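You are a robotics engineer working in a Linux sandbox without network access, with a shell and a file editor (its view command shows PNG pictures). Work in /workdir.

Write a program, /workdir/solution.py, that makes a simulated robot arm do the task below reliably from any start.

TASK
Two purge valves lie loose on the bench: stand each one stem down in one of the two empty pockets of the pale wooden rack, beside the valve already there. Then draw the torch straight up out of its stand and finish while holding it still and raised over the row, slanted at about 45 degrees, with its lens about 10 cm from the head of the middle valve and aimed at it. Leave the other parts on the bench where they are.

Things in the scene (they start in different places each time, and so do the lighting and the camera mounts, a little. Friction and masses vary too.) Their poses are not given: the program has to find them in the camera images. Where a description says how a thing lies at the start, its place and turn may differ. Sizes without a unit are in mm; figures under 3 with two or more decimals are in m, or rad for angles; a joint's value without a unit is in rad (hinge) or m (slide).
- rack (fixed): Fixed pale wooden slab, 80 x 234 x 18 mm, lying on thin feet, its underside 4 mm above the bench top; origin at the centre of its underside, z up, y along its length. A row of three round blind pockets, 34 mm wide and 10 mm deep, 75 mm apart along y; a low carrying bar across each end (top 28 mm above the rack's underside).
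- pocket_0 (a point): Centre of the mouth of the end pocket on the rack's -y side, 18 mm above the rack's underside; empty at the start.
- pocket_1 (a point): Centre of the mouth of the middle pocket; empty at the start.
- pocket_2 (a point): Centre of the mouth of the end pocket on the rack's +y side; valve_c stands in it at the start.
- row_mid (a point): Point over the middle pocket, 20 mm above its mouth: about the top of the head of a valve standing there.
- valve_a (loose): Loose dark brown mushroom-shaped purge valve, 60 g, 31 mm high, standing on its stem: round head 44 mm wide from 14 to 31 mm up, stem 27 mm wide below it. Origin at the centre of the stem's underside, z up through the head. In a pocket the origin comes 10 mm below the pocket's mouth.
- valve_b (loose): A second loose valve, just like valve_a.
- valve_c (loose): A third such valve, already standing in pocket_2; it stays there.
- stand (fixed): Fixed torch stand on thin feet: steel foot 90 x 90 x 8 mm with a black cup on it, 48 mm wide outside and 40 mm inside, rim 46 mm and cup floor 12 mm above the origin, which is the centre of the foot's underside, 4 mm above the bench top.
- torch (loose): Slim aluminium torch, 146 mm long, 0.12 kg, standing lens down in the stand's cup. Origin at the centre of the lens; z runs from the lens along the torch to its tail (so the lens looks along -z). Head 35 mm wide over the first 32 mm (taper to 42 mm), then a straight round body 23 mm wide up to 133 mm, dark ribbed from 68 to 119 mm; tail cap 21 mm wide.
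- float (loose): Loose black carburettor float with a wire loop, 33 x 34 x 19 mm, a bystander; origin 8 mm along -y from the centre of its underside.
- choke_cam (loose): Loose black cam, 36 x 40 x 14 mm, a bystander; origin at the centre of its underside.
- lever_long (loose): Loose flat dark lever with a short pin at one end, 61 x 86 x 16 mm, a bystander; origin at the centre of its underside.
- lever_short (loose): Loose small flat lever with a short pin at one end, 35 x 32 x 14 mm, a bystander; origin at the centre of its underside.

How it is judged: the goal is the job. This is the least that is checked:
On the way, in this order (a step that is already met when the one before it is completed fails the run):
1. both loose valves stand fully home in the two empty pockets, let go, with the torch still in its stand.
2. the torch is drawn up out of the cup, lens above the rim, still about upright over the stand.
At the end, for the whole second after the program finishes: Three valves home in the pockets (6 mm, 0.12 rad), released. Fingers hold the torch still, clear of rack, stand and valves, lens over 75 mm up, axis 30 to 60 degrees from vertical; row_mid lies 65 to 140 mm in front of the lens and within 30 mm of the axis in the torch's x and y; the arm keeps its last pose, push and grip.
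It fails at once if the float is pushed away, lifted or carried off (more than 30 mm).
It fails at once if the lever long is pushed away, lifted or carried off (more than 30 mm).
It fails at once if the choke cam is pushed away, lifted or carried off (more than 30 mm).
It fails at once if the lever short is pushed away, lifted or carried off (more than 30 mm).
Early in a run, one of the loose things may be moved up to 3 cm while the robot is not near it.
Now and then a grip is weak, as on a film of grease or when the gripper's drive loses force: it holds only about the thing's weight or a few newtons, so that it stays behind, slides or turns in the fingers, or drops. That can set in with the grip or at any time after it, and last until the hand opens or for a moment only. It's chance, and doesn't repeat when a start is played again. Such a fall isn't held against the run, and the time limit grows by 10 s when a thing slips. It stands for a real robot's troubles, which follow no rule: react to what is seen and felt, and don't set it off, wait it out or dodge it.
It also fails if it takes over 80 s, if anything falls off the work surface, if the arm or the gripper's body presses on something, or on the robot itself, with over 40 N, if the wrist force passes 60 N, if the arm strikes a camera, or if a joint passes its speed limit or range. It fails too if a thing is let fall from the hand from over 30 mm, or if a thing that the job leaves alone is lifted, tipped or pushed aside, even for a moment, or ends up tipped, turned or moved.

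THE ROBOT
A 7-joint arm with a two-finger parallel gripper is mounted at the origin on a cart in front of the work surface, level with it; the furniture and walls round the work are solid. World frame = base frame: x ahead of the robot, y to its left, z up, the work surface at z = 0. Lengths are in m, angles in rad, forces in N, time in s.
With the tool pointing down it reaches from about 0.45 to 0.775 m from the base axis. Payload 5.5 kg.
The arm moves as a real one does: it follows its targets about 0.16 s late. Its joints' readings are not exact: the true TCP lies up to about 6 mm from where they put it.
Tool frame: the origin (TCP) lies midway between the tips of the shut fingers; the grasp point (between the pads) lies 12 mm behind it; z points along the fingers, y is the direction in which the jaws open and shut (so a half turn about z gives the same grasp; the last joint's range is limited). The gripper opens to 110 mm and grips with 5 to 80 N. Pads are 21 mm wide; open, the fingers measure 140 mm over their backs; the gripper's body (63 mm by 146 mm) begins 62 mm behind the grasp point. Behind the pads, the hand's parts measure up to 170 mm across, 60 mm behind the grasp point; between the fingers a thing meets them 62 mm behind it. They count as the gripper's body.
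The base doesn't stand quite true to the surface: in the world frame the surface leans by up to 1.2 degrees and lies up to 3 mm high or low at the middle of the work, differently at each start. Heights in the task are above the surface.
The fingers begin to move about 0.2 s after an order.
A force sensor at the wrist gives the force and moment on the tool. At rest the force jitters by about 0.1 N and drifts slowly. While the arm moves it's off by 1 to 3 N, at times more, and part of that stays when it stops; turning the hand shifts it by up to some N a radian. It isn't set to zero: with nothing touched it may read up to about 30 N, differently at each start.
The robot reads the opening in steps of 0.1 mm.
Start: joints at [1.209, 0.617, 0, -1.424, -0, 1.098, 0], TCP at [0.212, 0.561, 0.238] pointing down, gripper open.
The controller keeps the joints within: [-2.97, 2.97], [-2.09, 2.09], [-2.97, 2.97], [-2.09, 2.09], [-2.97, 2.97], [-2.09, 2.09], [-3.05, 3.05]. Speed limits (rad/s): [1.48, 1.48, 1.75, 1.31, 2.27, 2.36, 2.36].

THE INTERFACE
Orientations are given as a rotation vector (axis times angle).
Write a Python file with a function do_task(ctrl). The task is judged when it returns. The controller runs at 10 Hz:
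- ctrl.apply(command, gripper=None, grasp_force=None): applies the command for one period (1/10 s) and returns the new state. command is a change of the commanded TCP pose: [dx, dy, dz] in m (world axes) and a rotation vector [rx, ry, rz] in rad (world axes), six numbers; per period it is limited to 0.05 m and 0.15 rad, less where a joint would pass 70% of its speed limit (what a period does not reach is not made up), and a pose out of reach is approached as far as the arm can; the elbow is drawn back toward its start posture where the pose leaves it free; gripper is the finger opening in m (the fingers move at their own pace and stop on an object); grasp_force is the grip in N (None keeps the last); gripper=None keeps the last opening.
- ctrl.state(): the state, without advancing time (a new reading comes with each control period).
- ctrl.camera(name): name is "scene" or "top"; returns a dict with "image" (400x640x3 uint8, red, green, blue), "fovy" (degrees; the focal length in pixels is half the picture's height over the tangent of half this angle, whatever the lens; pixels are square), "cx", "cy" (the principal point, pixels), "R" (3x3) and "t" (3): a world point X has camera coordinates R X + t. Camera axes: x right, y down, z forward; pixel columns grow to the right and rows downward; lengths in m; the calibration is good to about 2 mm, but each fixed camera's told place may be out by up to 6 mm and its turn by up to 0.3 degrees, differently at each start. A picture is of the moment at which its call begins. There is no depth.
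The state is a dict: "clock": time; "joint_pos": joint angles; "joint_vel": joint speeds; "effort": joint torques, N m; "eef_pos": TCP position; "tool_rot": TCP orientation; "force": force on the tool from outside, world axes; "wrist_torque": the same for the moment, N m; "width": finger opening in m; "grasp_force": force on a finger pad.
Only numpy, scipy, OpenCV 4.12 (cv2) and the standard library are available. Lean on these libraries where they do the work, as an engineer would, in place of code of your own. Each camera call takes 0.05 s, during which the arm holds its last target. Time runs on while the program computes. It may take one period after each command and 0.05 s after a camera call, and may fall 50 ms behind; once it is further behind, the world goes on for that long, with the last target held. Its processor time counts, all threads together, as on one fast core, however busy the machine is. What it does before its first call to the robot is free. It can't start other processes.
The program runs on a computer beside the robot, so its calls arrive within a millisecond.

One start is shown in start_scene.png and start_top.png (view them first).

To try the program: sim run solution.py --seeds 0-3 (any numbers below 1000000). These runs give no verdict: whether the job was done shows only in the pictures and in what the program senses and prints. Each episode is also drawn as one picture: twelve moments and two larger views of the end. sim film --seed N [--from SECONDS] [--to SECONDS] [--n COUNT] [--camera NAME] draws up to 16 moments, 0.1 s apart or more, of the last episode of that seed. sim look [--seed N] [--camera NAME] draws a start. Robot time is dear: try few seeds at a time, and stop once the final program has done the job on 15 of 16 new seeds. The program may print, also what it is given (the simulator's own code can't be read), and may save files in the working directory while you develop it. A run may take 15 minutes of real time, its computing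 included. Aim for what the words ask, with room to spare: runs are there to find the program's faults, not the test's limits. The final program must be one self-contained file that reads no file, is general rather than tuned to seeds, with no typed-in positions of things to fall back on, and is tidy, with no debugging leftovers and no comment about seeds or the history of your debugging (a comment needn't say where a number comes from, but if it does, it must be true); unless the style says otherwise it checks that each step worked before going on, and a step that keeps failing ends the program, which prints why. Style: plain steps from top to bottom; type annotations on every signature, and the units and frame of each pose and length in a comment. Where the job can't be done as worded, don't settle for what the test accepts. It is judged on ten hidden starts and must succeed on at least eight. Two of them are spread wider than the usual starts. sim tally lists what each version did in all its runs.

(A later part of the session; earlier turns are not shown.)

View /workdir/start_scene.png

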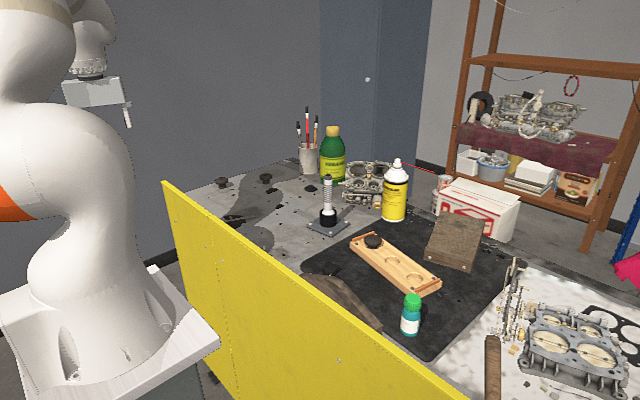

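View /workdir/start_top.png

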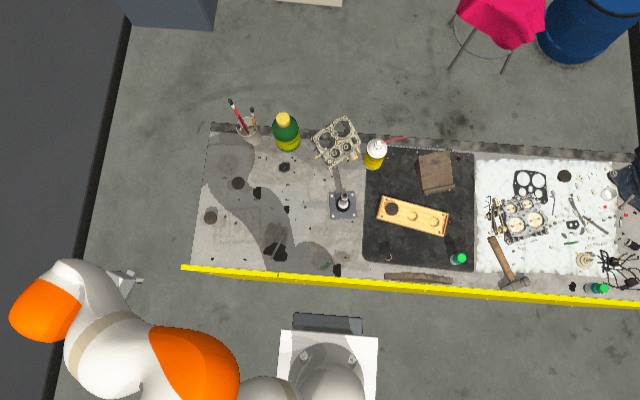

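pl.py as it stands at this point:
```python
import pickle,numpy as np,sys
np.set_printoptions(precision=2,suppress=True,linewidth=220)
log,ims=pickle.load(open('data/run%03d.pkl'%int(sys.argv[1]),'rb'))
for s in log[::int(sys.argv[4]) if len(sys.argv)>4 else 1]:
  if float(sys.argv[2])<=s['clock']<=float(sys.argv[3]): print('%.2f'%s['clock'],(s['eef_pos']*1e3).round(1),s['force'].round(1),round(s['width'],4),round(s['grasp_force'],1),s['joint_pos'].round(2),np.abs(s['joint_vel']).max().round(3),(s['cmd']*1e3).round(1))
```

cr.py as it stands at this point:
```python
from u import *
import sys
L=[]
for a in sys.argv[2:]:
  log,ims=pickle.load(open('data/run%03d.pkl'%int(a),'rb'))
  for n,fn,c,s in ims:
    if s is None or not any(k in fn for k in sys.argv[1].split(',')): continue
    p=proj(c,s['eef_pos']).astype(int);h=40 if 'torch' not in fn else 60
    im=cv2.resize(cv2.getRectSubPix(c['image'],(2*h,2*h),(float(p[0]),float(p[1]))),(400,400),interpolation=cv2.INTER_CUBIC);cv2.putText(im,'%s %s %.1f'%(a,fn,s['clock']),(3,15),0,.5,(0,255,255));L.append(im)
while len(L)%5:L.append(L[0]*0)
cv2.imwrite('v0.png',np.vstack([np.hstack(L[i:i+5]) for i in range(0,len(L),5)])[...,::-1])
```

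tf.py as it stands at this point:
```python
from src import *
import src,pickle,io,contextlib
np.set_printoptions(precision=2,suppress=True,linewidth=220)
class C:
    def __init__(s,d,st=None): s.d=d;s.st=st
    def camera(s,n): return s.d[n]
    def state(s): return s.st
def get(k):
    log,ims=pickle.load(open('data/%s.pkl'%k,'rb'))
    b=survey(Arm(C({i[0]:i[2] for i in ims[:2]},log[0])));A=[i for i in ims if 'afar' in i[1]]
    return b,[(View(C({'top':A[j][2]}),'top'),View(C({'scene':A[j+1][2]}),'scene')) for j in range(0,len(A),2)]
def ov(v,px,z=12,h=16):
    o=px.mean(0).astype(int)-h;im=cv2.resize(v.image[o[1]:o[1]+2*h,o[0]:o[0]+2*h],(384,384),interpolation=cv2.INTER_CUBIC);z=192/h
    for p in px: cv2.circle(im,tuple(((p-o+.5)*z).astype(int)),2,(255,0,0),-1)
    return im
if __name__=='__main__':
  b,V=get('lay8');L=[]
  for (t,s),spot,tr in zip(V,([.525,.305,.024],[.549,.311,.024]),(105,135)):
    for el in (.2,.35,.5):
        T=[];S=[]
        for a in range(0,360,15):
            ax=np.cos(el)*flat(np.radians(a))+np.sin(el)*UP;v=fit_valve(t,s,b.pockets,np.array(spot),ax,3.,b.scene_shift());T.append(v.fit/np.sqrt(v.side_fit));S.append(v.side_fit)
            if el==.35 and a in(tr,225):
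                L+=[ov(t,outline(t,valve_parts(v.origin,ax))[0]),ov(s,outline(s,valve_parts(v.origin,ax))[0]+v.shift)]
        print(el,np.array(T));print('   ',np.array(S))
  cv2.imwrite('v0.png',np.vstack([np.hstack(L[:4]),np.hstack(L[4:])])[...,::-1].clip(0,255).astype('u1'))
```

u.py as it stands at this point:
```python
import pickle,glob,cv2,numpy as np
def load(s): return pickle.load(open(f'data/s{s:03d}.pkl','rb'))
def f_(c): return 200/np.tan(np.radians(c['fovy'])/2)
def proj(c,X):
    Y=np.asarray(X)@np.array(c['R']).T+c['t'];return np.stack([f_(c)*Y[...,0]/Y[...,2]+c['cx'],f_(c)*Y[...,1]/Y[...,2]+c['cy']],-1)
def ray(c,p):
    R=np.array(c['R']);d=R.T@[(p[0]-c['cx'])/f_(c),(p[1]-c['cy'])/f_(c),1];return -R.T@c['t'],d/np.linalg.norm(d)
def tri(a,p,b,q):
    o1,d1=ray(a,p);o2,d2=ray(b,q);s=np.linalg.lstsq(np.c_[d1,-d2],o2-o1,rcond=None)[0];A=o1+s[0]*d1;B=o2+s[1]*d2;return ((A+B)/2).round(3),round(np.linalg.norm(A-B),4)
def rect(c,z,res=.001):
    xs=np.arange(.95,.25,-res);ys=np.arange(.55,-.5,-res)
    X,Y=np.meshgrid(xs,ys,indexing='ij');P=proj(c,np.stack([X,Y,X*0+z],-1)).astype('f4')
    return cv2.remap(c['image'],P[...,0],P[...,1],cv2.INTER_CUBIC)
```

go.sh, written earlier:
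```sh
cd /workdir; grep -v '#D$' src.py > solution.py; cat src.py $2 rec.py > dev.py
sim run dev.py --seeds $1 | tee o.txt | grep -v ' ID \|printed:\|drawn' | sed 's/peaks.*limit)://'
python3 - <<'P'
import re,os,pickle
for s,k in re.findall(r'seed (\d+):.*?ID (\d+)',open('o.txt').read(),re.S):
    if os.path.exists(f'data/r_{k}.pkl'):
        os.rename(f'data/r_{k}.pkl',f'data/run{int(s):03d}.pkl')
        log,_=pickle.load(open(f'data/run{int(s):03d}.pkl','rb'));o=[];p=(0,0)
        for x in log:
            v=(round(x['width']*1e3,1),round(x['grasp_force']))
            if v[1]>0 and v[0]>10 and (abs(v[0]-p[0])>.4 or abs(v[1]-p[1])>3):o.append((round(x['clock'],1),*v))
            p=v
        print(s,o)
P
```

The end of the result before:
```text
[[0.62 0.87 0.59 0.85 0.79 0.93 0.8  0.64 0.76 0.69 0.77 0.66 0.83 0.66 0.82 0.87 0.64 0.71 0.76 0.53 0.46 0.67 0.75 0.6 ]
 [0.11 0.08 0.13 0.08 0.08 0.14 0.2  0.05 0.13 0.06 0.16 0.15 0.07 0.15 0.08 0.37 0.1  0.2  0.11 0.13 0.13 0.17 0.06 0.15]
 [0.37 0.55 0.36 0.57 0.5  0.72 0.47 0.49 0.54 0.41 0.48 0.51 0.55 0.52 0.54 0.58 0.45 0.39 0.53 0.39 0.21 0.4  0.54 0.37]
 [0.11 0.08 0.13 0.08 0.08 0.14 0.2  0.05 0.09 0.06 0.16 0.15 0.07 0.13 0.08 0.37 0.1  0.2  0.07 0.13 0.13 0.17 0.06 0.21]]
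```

```bash
cd /workdir; sed -i 's/bench.valves\[1\].fit < 0.15/bench.valves[1].fit < 0.1/' src.py; bash go.sh 100-107 | grep -v 'cup push\|follow\|torch shift\|out of its\|is home in' | awk '/^      (hover|hand shift|home|width|stem|depth|corr)/{gsub(/^ +/,"");printf "%s; ",$0;next}{print}'
```

```text
seed 100: ran (53.14 s, 0.69 s of it while the program computed)
   {'wrist_N': 28.77, 'joint_speed': 0.57}
    [0.57, 0.42]
hover 0.96 0.96 was 0.96 [ 0.1 -0.2]; hand shift [ 3.1 -1.9] fit 0.65;       head [448.6 364.   31. ] level 29.6 vs 31.0 error [ 2.3  4.9 -1.4] push [-0.1 -0.7  4.1]
width 41.5; stem shift [-0.5 -0.8] fit 0.84 tip 0.00;       rack level 36.7 expected 36.6 slid 2.6 push [-5.6 -0.6 25.2]
correction [-0.5 -4.2  0. ] yaw 146; depth 9.3 push [0. 0. 0.]; home 1 shift [-0.2  0.8] fit 0.85; hover 0.89 0.89 was 0.89 [1.3 0. ];     21.2 s: pocket 0: the valve is no longer where it was seen.
home 0 shift [-1.5  6.4] fit 0.20;       poses [0.564 0.257 0.024] [0.18, 0.14, 0.06, 0.08, 0.09, 0.1, 0.12, 0.1, 0.08, 0.07, 0.06, 0.07, 0.08, 0.09, 0.11, 0.11, 0.12, 0.13, 0.12, 0.13, 0.12, 0.13, 0.13, 0.13, 0.14, 0.13, 0.13, 0.13, 0.1, 0.08, 0.06, 0.05]
      poses [0.591 0.281 0.024] [0.15, 0.12, 0.08, 0.07, 0.1, 0.12, 0.13, 0.12, 0.11, 0.08, 0.07, 0.09, 0.11, 0.1, 0.09, 0.1, 0.11, 0.11, 0.11, 0.12, 0.11, 0.13, 0.11, 0.09, 0.11, 0.13, 0.12, 0.11, 0.09, 0.07, 0.07, 0.08]
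      poses [0.574 0.258 0.024] [0.18, 0.14, 0.08, 0.07, 0.09, 0.1, 0.12, 0.1, 0.08, 0.07, 0.06, 0.07, 0.08, 0.09, 0.11, 0.11, 0.12, 0.13, 0.12, 0.13, 0.12, 0.13, 0.13, 0.12, 0.14, 0.13, 0.13, 0.12, 0.1, 0.1, 0.08, 0.08]
      again [(array([0.574, 0.258, 0.   ]), array([0., 0., 1.]), np.float64(0.6)), (array([0.488, 0.358, 0.012]), array([-0.92,  0.  ,  0.39]), np.float64(0.01))]
hover 0.87 0.87 was 0.90 [ 0.  -0.1]; hand shift [ 2.9 -1.7] fit 0.65;       head [574.1 258.   31. ] level 28.2 vs 29.6 error [ 0.7  1.1 -1.4] push [-2.  -0.9 10.2]
width 42.1; stem shift [-0.4 -1.5] fit 0.86 tip 0.00;       rack level 36.8 expected 36.7 slid 4.8 push [-3.4 -0.1 15. ]
correction [-1.1 -1.4  0. ] yaw 148; depth 9.3 push [0. 0. 0.]; home 0 shift [-0.4  0.7] fit 0.86; hand shift [ 3.2 -1.2] fit 0.65; width 24.6;       in hand slide -6 turn 0.00 fit 0.61
      in hand slide 0 turn 0.00 fit 0.72
home 0 shift [-0.2  1.1] fit 0.91; home 1 shift [-0.1  0.9] fit 0.88; home 2 shift [-0.4  0.6] fit 0.82;     51.8 s: done: three valves are home and the torch is aimed at the middle one.
seed 101: ran (51.94 s, 0.34 s of it while the program computed)
   {'wrist_N': 20.95, 'joint_speed': 0.56}
    [0.9, 0.82]
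hover 0.94 0.94 was 0.73 [0.4 0.2]; hand shift [-0.  -0.2] fit 0.66;       head [569.9 423.   31. ] level 24.4 vs 31.0 error [ 1.7  3.1 -6.6] push [-1.3 -0.3  7.4]
width 42.4; stem shift [-0.5 -0.4] fit 0.82 tip 0.00;       rack level 35.0 expected 31.4 slid 1.2 push [-2.5  0.4 12.6]
correction [-0.8 -3.6  0. ] yaw 133; depth 9.3 push [0. 0. 0.]; home 1 shift [-0.4  0.8] fit 0.68; hover 0.92 0.92 was 0.96 [-0.   0.1]; hand shift [ 0.1 -0. ] fit 0.69;       head [446.3 254.   31. ] level 23.9 vs 24.4 error [-0.9 -1.7 -0.5] push [-0.6 -0.1  5.4]
width 42.0; stem shift [-0.5 -0.8] fit 0.85 tip 0.00;       rack level 35.7 expected 35.0 slid 2.3 push [-3.6  1.8 17.2]
correction [-0.6 -0.1  0. ] yaw 156; depth 9.3 push [0. 0. 0.]; home 0 shift [-0.8  1. ] fit 0.69; hand shift [-0.2  0.2] fit 0.77; width 22.8;       in hand slide -6 turn 0.00 fit 0.61
      in hand slide -6 turn -0.05 fit 0.70
home 0 shift [-0.8  1.1] fit 0.71; home 1 shift [-0.4  1. ] fit 0.71; home 2 shift [-1.3  0.6] fit 0.72;     50.6 s: done: three valves are home and the torch is aimed at the middle one.
seed 102: ran (47.44 s, 0.34 s of it while the program computed)
   {'wrist_N': 25.14, 'joint_speed': 0.57}
    [0.55, 0.48]
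hover 0.92 0.92 was 0.92 [-0.1 -0. ]; hand shift [ 0.5 -1.3] fit 0.64;       head [449.3 252.7  31. ] level 30.2 vs 31.0 error [-3.7 -7.  -0.8] push [-2.4 -1.7 19.4]
width 41.8; stem shift [0.2 0.6] fit 0.84 tip 0.00;       rack level 35.0 expected 37.2 slid -2.0 push [-1.  -0.1  8.6]
correction [0.3 0.8 0. ] yaw 144; depth 9.3 push [0. 0. 0.]; home 1 shift [0.2 0.6] fit 0.62; hover 0.86 0.86 was 0.86 [ 0. -0.]; hand shift [ 0.9 -1.1] fit 0.64;       head [551.2 262.7  31. ] level 30.3 vs 30.2 error [0.6 1.  0.1] push [-2.  -0.6 12.2]
width 42.9; stem shift [-0.4  0.2] fit 0.82 tip 0.00;       rack level 34.5 expected 35.0 slid -0.6 push [-3.1 -0.4 15.5]
correction [-0.6 -1.5  0. ] yaw 162; depth 9.3 push [0. 0. 0.]; home 0 shift [-0.1  0.7] fit 0.63; hand shift [1.  0.3] fit 0.58; width 23.2;       in hand slide 0 turn 0.00 fit 0.80
      in hand slide -2 turn 0.00 fit 0.70
home 0 shift [-0.1  1. ] fit 0.64; home 1 shift [0.1 0.8] fit 0.62; home 2 shift [-0.2  0.3] fit 0.67;     46.1 s: done: three valves are home and the torch is aimed at the middle one.
seed 103: stopped at 32.52 s: the force at the wrist passed 60 N (32.52 s, 0.36 s of it while the program computed)
   {'wrist_N': 66.1, 'joint_speed': 0.48}
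    [0.85, 0.72]
hover 0.96 0.96 was 0.96 [ 0.1 -0.1]; hand shift [1.2 1. ] fit 0.65;       head [497.7 293.8  31. ] level 27.0 vs 31.0 error [-3.4 -5.8 -4. ] push [-1.6 -0.7 12.9]
width 42.2; stem shift [0.9 1.2] fit 0.80 tip 0.00;       rack level 33.1 expected 34.0 slid -3.4 push [-0.8 -0.2  5.3]
correction [ 2.4 -3.3  0. ] yaw 124; depth 9.3 push [0. 0. 0.]; home 1 shift [-0.3  1.2] fit 0.62; hover 0.95 0.95 was 0.91 [ 0.  -0.4]; hand shift [1.2 0.8] fit 0.71;       head [644.3 299.4  31. ] level 28.0 vs 27.0 error [-2.1 -2.8  1. ] push [-1.1 -0.3  6.1]
width 42.8; seed 104: ran (49.63 s, 0.33 s of it while the program computed)
   {'wrist_N': 21.07, 'joint_speed': 0.56}
    [0.87, 0.87]
hover 0.91 0.91 was 0.94 [ 0.1 -0.3]; hand shift [1.3 0.7] fit 0.65;       head [513.3 386.3  31. ] level 32.6 vs 31.0 error [0.1 0.2 1.6] push [-2.9 -2.5 14.9]
width 41.0; stem shift [ 1.  -0.7] fit 0.81 tip 0.00;       rack level 37.3 expected 39.6 slid 2.4 push [-1.9 -0.8 10.3]
correction [-8.4 -2.2  0. ] yaw 120; depth 2.3 push [1.6 1.3 2.7]; depth 9.3 push [0. 0. 0.]; home 1 shift [-0.4  0.8] fit 0.77; hover 0.91 0.91 was 0.91 [-0.2 -0.1]; hand shift [1.5 0.9] fit 0.65;       head [406.7 266.4  31. ] level 32.8 vs 32.6 error [0.9 1.8 0.2] push [-0.8 -0.4  9.3]
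width 42.5; stem shift [-0.8 -0.4] fit 0.81 tip 0.00;       rack level 35.6 expected 37.3 slid 1.3 push [-4.4  0.2 17.7]
correction [5.6 0.2 0. ] yaw 144; depth 3.0 push [0.3 1.4 2.6]; depth 9.3 push [0. 0. 0.]; home 0 shift [-0.3  0.7] fit 0.80; hand shift [0.2 1.3] fit 0.68; width 23.1;       in hand slide 0 turn 0.00 fit 0.87
      in hand slide 2 turn 0.00 fit 0.56
home 0 shift [-0.1  1. ] fit 0.89; home 1 shift [-0.3  0.9] fit 0.86; home 2 shift [-0.3  0.6] fit 0.76;     48.3 s: done: three valves are home and the torch is aimed at the middle one.
seed 105: ran (48.19 s, 0.39 s of it while the program computed)
   {'wrist_N': 18.12, 'joint_speed': 0.57}
    [0.85, 0.79]
hover 0.92 0.92 was 0.88 [ 0.1 -0.7]; hand shift [-0.  -2.2] fit 0.67;       head [479.7 368.7  31. ] level 32.5 vs 31.0 error [ -6.3 -12.8   1.5] push [-1.9 -1.  13.6]
width 43.0; stem shift [ 1.9 -0. ] fit 0.81 tip 0.00;       rack level 38.2 expected 39.5 slid 0.0 push [0.6 0.4 3.5]
correction [-0.8  2.5  0. ] yaw 97; depth 9.3 push [0. 0. 0.]; home 1 shift [-0.2  0.6] fit 0.83; hover 0.92 0.92 was 0.90 [ 0.1 -0.6]; hand shift [ 0.4 -1.5] fit 0.62;       head [633.7 246.   31. ] level 31.0 vs 31.2 error [ 0.6  0.8 -0.2] push [-1.7 -0.3  9.3]
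width 42.2; stem shift [ 0.2 -0.6] fit 0.74 tip 0.00;       rack level 38.8 expected 38.2 slid 2.0 push [-3.4 -0.2 14.6]
correction [ 2.9 -2.   0. ] yaw 131; depth 2.9 push [0.9 3.1 3.7]; depth 9.3 push [0. 0. 0.]; home 0 shift [-0.   0.7] fit 0.84; hand shift [ 0.5 -1.9] fit 0.66; width 23.4;       in hand slide -2 turn 0.00 fit 0.75
      in hand slide -2 turn 0.05 fit 0.64
home 0 shift [-0.   0.9] fit 0.86; home 1 shift [-0.2  0.7] fit 0.85; home 2 shift [-0.9  0.8] fit 0.68;     46.8 s: done: three valves are home and the torch is aimed at the middle one.
seed 106: ran (51.65 s, 0.35 s of it while the program computed)
   {'wrist_N': 18.98, 'joint_speed': 0.57}
    [0.79, 0.56]
hover 0.96 0.96 was 0.96 [0. 0.]; hand shift [ 0.7 -2.1] fit 0.61;       head [463.7 275.9  31. ] level 31.2 vs 31.0 error [0.5 1.  0.2] push [-1.4 -1.6 14.2]
width 41.6; stem shift [ 0.6 -0.5] fit 0.89 tip 0.00;       rack level 32.6 expected 38.2 slid 1.4 push [-2.   0.5 11.5]
correction [ 3.9 -1.1  0. ] yaw 130; depth 9.3 push [0. 0. 0.]; home 1 shift [-0.2  0.6] fit 0.93; hover 0.85 0.85 was 0.86 [-0.  0.]; hand shift [ 0.7 -1.7] fit 0.58;       head [588.7 241.7  31. ] level 32.1 vs 31.2 error [2.5 3.8 0.9] push [-1.4 -1.1 12. ]
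width 40.6; stem shift [ 0.7 -0. ] fit 0.90 tip 0.00;       rack level 31.4 expected 32.6 slid 0.0 push [-2.5  1.5 14.8]
correction [3.5 2.4 0. ] yaw 133; depth 9.3 push [0. 0. 0.]; home 0 shift [-0.2  0.7] fit 0.94; hand shift [ 0.5 -2.2] fit 0.51; width 22.8;       in hand slide 2 turn 0.00 fit 0.56
      in hand slide 4 turn 0.00 fit 0.73
home 0 shift [-0.1  0.8] fit 0.93; home 1 shift [-0.1  0.7] fit 0.94; home 2 shift [-0.4  0.1] fit 0.93;     50.3 s: done: three valves are home and the torch is aimed at the middle one.
seed 107: ran (48.22 s, 0.32 s of it while the program computed)
   {'wrist_N': 18.61, 'joint_speed': 0.56}
    [0.93, 0.88]
hover 0.96 0.96 was 0.95 [-0. -0.]; hand shift [2.2 0.5] fit 0.63;       head [509.8 304.7  31. ] level 27.7 vs 31.0 error [ 2.1  3.7 -3.3] push [-1.7 -2.3 14.4]
width 41.2; stem shift [ 1.  -0.4] fit 0.96 tip 0.00;       rack level 34.9 expected 34.7 slid 1.4 push [-0.2  1.2  6.6]
correction [-5.1 -0.3  0. ] yaw 104; depth 2.3 push [1.3 1.4 3.8]; depth 9.3 push [0. 0. 0.]; home 1 shift [-0.2  0.5] fit 0.75; hover 0.95 0.95 was 0.96 [-0.  0.]; hand shift [2.3 0.9] fit 0.63;       head [613.7 348.2  31. ] level 26.5 vs 27.7 error [ 2.2  3.5 -1.2] push [-0.2 -0.2  2.6]
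width 42.5; stem shift [ 0.4 -0.3] fit 0.84 tip 0.00;       rack level 35.6 expected 34.9 slid 1.0 push [-2.7 -0.1 15. ]
correction [ 2.1 -0.3  0. ] yaw 143; depth 9.3 push [0. 0. 0.]; home 0 shift [-0.5  0.9] fit 0.76; hand shift [2.5 1.3] fit 0.70; width 23.0;       in hand slide -4 turn 0.00 fit 0.78
      in hand slide -6 turn 0.05 fit 0.75
home 0 shift [-0.5  1. ] fit 0.83; home 1 shift [-0.2  0.5] fit 0.76; home 2 shift [-0.1  0.5] fit 0.65;     46.9 s: done: three valves are home and the torch is aimed at the middle one.
8 run
100 [(8.7, 41.5, 18), (31.1, 42.1, 18), (40.5, 52.0, 6), (40.6, 53.6, 7), (46.4, 24.6, 12), (47.0, 23.2, 57)]
101 [(9.8, 42.4, 18), (29.8, 42.0, 18), (45.9, 22.8, 12), (46.2, 22.1, 60)]
102 [(8.9, 41.8, 18), (25.2, 42.9, 18), (40.4, 23.2, 12), (41.1, 22.4, 59)]
103 [(9.4, 42.2, 18), (30.1, 42.8, 18)]
104 [(8.3, 41.0, 18), (12.0, 40.5, 18), (26.6, 42.5, 18), (42.7, 23.1, 12), (43.0, 22.4, 59)]
105 [(8.4, 43.0, 18), (25.7, 42.2, 18), (41.1, 23.4, 12), (41.8, 22.4, 59)]
106 [(8.7, 41.6, 18), (29.2, 40.6, 18), (45.6, 22.8, 12), (46.0, 22.1, 60)]
107 [(9.3, 41.2, 18), (26.6, 42.5, 18), (41.5, 23.0, 12), (41.8, 22.2, 59)]
```

```bash
cd /workdir; sim film --seed 103 --from 30 --to 32.5 --n 4;sim film --seed 103 --from 30 --to 32.5 --n 4 --camera top; sim film --seed 100 --from 40.2 --to 40.8 --n 4; ls data/r_* data/run103*; python3 pl.py 100 39.8 41.2 | cut -c1-66; python3 cr.py stem,fill 100; ls -t pics | head -3
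```

```text
picture: /workdir/pics/part_2_103.png
picture: /workdir/pics/part_3_103.png
picture: /workdir/pics/part_4_100.png
data/run103.pkl
39.89 [507.  -14.7  30.1] [ 6.8 -8.5 -4.6] 0.0421 18.0 [-0.03  0.7
39.99 [507.  -14.7  29.5] [ 7.  -8.7 -4.2] 0.0421 18.0 [-0.03  0.7
40.09 [507.  -14.7  28.9] [ 6.9 -8.9 -4.6] 0.0421 18.0 [-0.03  0.7
40.19 [507.  -14.7  28.3] [ 6.9 -8.6 -4.8] 0.0421 18.0 [-0.03  0.8
40.29 [507.  -14.7  27.8] [ 7.1 -8.8 -4.7] 0.0421 18.0 [-0.03  0.8
40.39 [507.  -14.7  27.6] [ 7.2 -8.7 -4.4] 0.0421 18.0 [-0.03  0.8
40.49 [506.  -14.   27.3] [-5.6  4.8  0.4] 0.052 6.2 [-0.03  0.8  
40.59 [505.8 -13.7  27.3] [-5.9  6.1  0.5] 0.0536 6.8 [-0.03  0.8 
40.69 [505.7 -13.7  27.2] [-6.1  6.2  0.6] 0.0537 6.9 [-0.03  0.8 
40.79 [505.7 -13.7  27.6] [-3.8  5.1 -8.1] 0.0537 6.3 [-0.03  0.8 
40.89 [506.7 -14.5  31.5] [ 7.5 -9.  -5.6] 0.054 0.0 [-0.03  0.79 
40.99 [506.9 -14.7  41.2] [ 6.7 -8.9 -5.8] 0.054 0.0 [-0.03  0.77 
41.09 [507.  -14.7  56.2] [  6.5 -10.   -4.5] 0.054 0.0 [-0.03  0.
41.19 [507.2 -14.7  74.2] [ 6.8 -9.  -4.1] 0.054 0.0 [-0.03  0.7  
part_4_100.png
part_3_103.png
part_2_103.png
ls: cannot access 'data/r_*': No such file or directory
```

View /workdir/pics/part_2_103.png

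```bash
cd /workdir; python3 pl.py 103 30 33 | cut -c1-110; python3 - <<'E'
from tf import *
L=[]
for k in(103,100):
    b,_=get('run%d'%k);print(b.stand*1e3,b.pockets*1e3,np.degrees(azimuth(b.pockets[2]-b.pockets[0])));L.append(cv2.resize(b.top.image[100:300,170:490],None,fx=3,fy=3,interpolation=cv2.INTER_CUBIC))
cv2.imwrite('v1.png',np.hstack(L)[...,::-1].clip(0,255).astype('u1'))
E
```

View /workdir/v1.png

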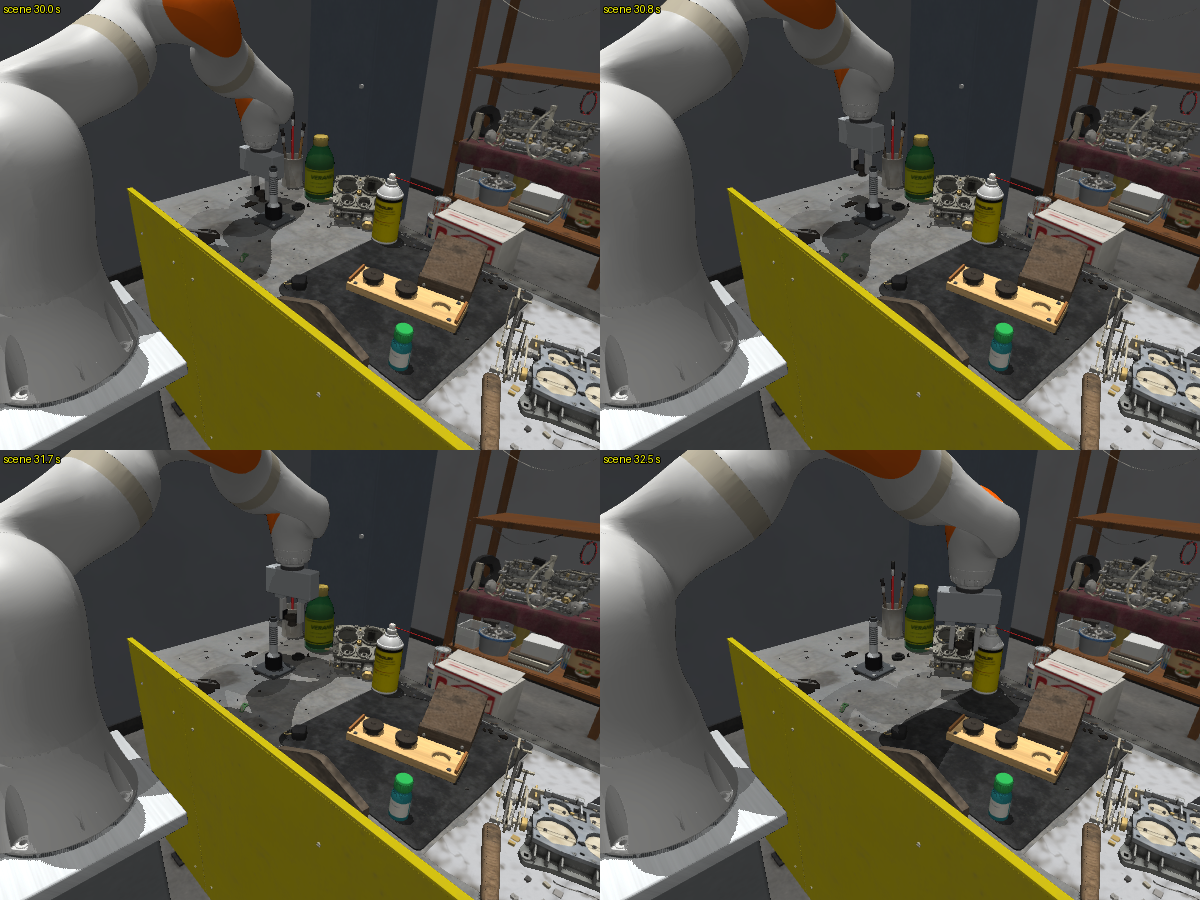

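```text
30.06 [639.8 290.   13. ] [-0.8 -1.9  7.6] 0.0428 18.0 [ 0.43  1.14 -0.01 -1.07  0.01  0.93  0.33] 0.004 [0. 0
30.16 [639.8 290.   13. ] [-0.4 -2.   7.7] 0.0428 18.0 [ 0.43  1.14 -0.01 -1.07  0.01  0.93  0.33] 0.005 [0. 0
30.26 [639.7 290.   13.4] [-0.4 -2.1  5.6] 0.0428 18.0 [ 0.43  1.14 -0.01 -1.07  0.01  0.93  0.33] 0.031 [0.  
30.36 [639.6 290.   17.5] [-0.5 -1.8  5.5] 0.0428 18.0 [ 0.43  1.13 -0.01 -1.07  0.01  0.94  0.33] 0.12 [ 0.  
30.46 [639.6 290.   28.6] [-0.6 -1.3  5.1] 0.0428 18.0 [ 0.43  1.12 -0.01 -1.08  0.01  0.95  0.33] 0.23 [ 0.  
30.56 [639.8 290.   46.1] [ 0.  -2.4  6. ] 0.0428 18.0 [ 0.43  1.09 -0.01 -1.08  0.01  0.97  0.33] 0.296 [ 0. 
30.66 [640.  290.1  66.9] [-0.4 -2.1  7. ] 0.0428 18.0 [ 0.43  1.06 -0.01 -1.08  0.01  1.    0.34] 0.309 [ 0. 
30.76 [640.1 290.2  87.7] [ 0.1 -2.   8.4] 0.0428 18.0 [ 0.43  1.03 -0.01 -1.08  0.01  1.03  0.34] 0.279 [ 0. 
30.86 [640.1 290.2 104.8] [ 0.2 -2.3  9.4] 0.0428 18.0 [ 0.43  1.   -0.01 -1.08  0.01  1.06  0.34] 0.2 [0.  0.
30.96 [640.1 290.  114.8] [-0.6 -2.   8.5] 0.0428 18.0 [ 0.43  0.99 -0.01 -1.08  0.01  1.07  0.34] 0.096 [ 0.9
31.06 [640.7 288.3 118.6] [-0.9 -1.   7.6] 0.0428 18.0 [ 0.43  0.99 -0.01 -1.08  0.01  1.08  0.33] 0.1 [ 2.7 -
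31.16 [642.5 283.5 119.6] [-1.3 -0.8  7.4] 0.0428 18.0 [ 0.42  0.98 -0.   -1.08  0.    1.08  0.31] 0.216 [  4.
31.26 [646.  274.7 119.9] [-0.4 -0.3  7.4] 0.0428 18.0 [ 0.4   0.98 -0.   -1.08  0.    1.08  0.29] 0.338 [  5.
31.36 [650.7 262.2 119.9] [-0.2 -0.2  6.7] 0.0428 18.0 [ 0.38  0.98  0.   -1.08 -0.    1.08  0.25] 0.453 [  6.
31.46 [656.4 245.9 120. ] [-0.1 -0.3  7.3] 0.0428 18.0 [ 0.35  0.98  0.01 -1.09 -0.01  1.08  0.2 ] 0.562 [  6.
31.56 [662.7 226.3 120. ] [-0.7 -0.6  5.6] 0.0428 18.0 [ 0.32  0.98  0.02 -1.09 -0.02  1.07  0.14] 0.658 [  6.
31.66 [669.3 203.4 120. ] [ 0.9 -1.5  8.1] 0.0428 18.0 [ 0.28  0.98  0.02 -1.09 -0.02  1.07  0.06] 0.746 [  6.
31.76 [675.6 177.7 120. ] [ 2.2 -1.8  8.7] 0.0428 18.0 [ 0.24  0.98  0.03 -1.1  -0.03  1.07 -0.01] 0.824 [  5.
31.86 [681.5 149.4 120. ] [ 0.7 -1.8  6.4] 0.0428 18.0 [ 0.19  0.97  0.04 -1.1  -0.04  1.07 -0.1 ] 0.891 [  4.
31.96 [686.5 118.9 120. ] [1.3 0.2 7.1] 0.0428 18.0 [ 0.15  0.97  0.05 -1.11 -0.05  1.07 -0.19] 0.948 [  3.1 -
32.06 [690.2  86.5 120. ] [ 0.4 -1.1  7.7] 0.0428 18.0 [ 0.09  0.97  0.06 -1.11 -0.06  1.06 -0.29] 0.997 [  1.
32.16 [692.5  52.7 120. ] [-0.  -0.5  6.4] 0.0428 18.0 [ 0.04  0.97  0.07 -1.12 -0.07  1.06 -0.39] 1.033 [ -0.
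32.26 [693.1  17.8 120. ] [0.8 0.6 5.7] 0.0428 18.0 [-0.02  0.96  0.08 -1.12 -0.08  1.06 -0.5 ] 1.059 [ -2.1 -
32.36 [691.9 -17.7 120. ] [ 1.4 -1.4  5.7] 0.0428 18.0 [-0.07  0.96  0.09 -1.13 -0.08  1.06 -0.61] 1.074 [ -4.
32.46 [688.9 -53.4 120. ] [ 1.7 -0.3  6.7] 0.0428 18.0 [-0.13  0.96  0.1  -1.13 -0.09  1.05 -0.71] 1.082 [ -5.
[0.85, 0.72]
[591. 173.   0.] [[ 593.39 -357.29   22.  ]
 [ 575.55 -286.3    22.  ]
 [ 557.71 -215.31   22.  ]] 104.10834713274454
[0.57, 0.42]
[ 636. -190.    0.] [[512.32 -16.8   22.  ]
 [519.46  57.62  22.  ]
 [526.59 132.05  22.  ]] 84.52302210860053
```

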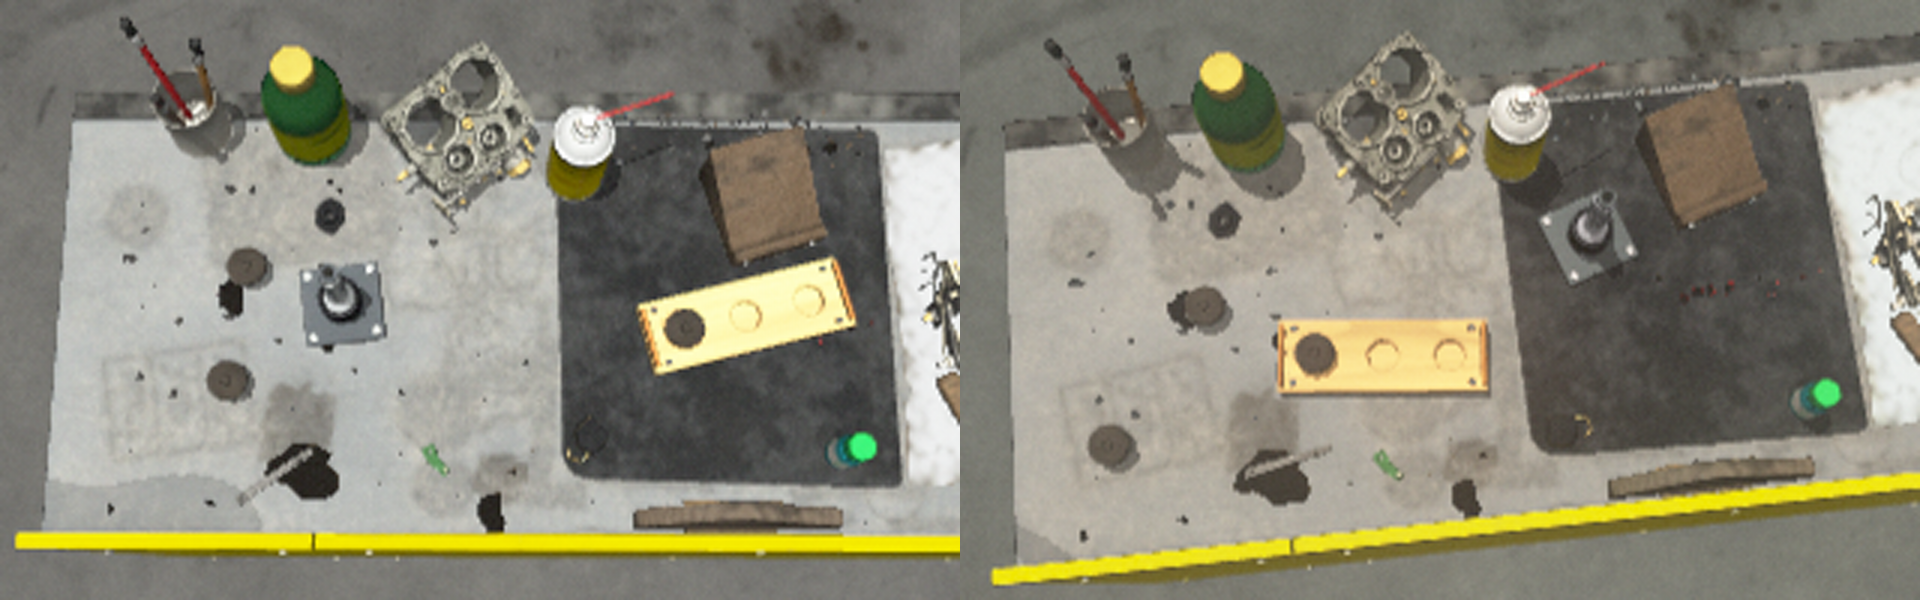

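```bash
cd /workdir; python3 - <<'E'
from u import *
# plane sweep: height at which the two cameras agree, averaged over the starts
xs=np.arange(.9,.6,-.003);ys=np.arange(.42,-.45,-.003);X,Y=np.meshgrid(xs,ys,indexing='ij');Z=np.arange(0,.24,.005);S=np.zeros((len(Z),)+X.shape)
for k in range(24):
    d=load(k)
    for i,z in enumerate(Z):
        P=np.stack([X,Y,X*0+z],-1);A=[cv2.remap(d['cams'][n][0]['image'].astype('f4'),proj(d['cams'][n][0],P).astype('f4'),None,1) for n in('top','scene')]
        S[i]+=np.abs(A[0]-A[1]).mean(-1)
d=load(3);t=d['cams']['top'][0];s=d['cams']['scene'][0]
T=lambda x,y:(170+x/3-.33,100+y/3-.33);S_=lambda x,y:(160+(x-990)/3-.33,130+y/3-.33)
for n,p,q in [('carb brass',(482,100),(1657,146)),('carb bore l',(475,135),(1623,170)),('carb bore r',(510,112),(1668,176)),('carb big',(495,60),(1693,122)),('carb brass side',(530,147),(1678,236)),('wedge back',(820,100),(1975,268)),('wedge screw',(762,236),(1824,402)),('bottle',(305,45),(1560,0))]: print(n,tri(t,T(*p),s,S_(*q)))
E
```

```text
carb brass (array([0.776, 0.015, 0.086]), np.float64(0.0074))
carb bore l (array([0.741, 0.024, 0.065]), np.float64(0.0106))
carb bore r (array([ 0.766, -0.015,  0.067]), np.float64(0.0124))
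carb big (array([0.812, 0.001, 0.11 ]), np.float64(0.0097))
carb brass side (array([ 0.748, -0.044,  0.016]), np.float64(0.0014))
wedge back (array([ 0.754, -0.345,  0.118]), np.float64(0.0188))
wedge screw (array([ 0.635, -0.304,  0.015]), np.float64(0.0057))
bottle (array([0.798, 0.197, 0.19 ]), np.float64(0.006))
```

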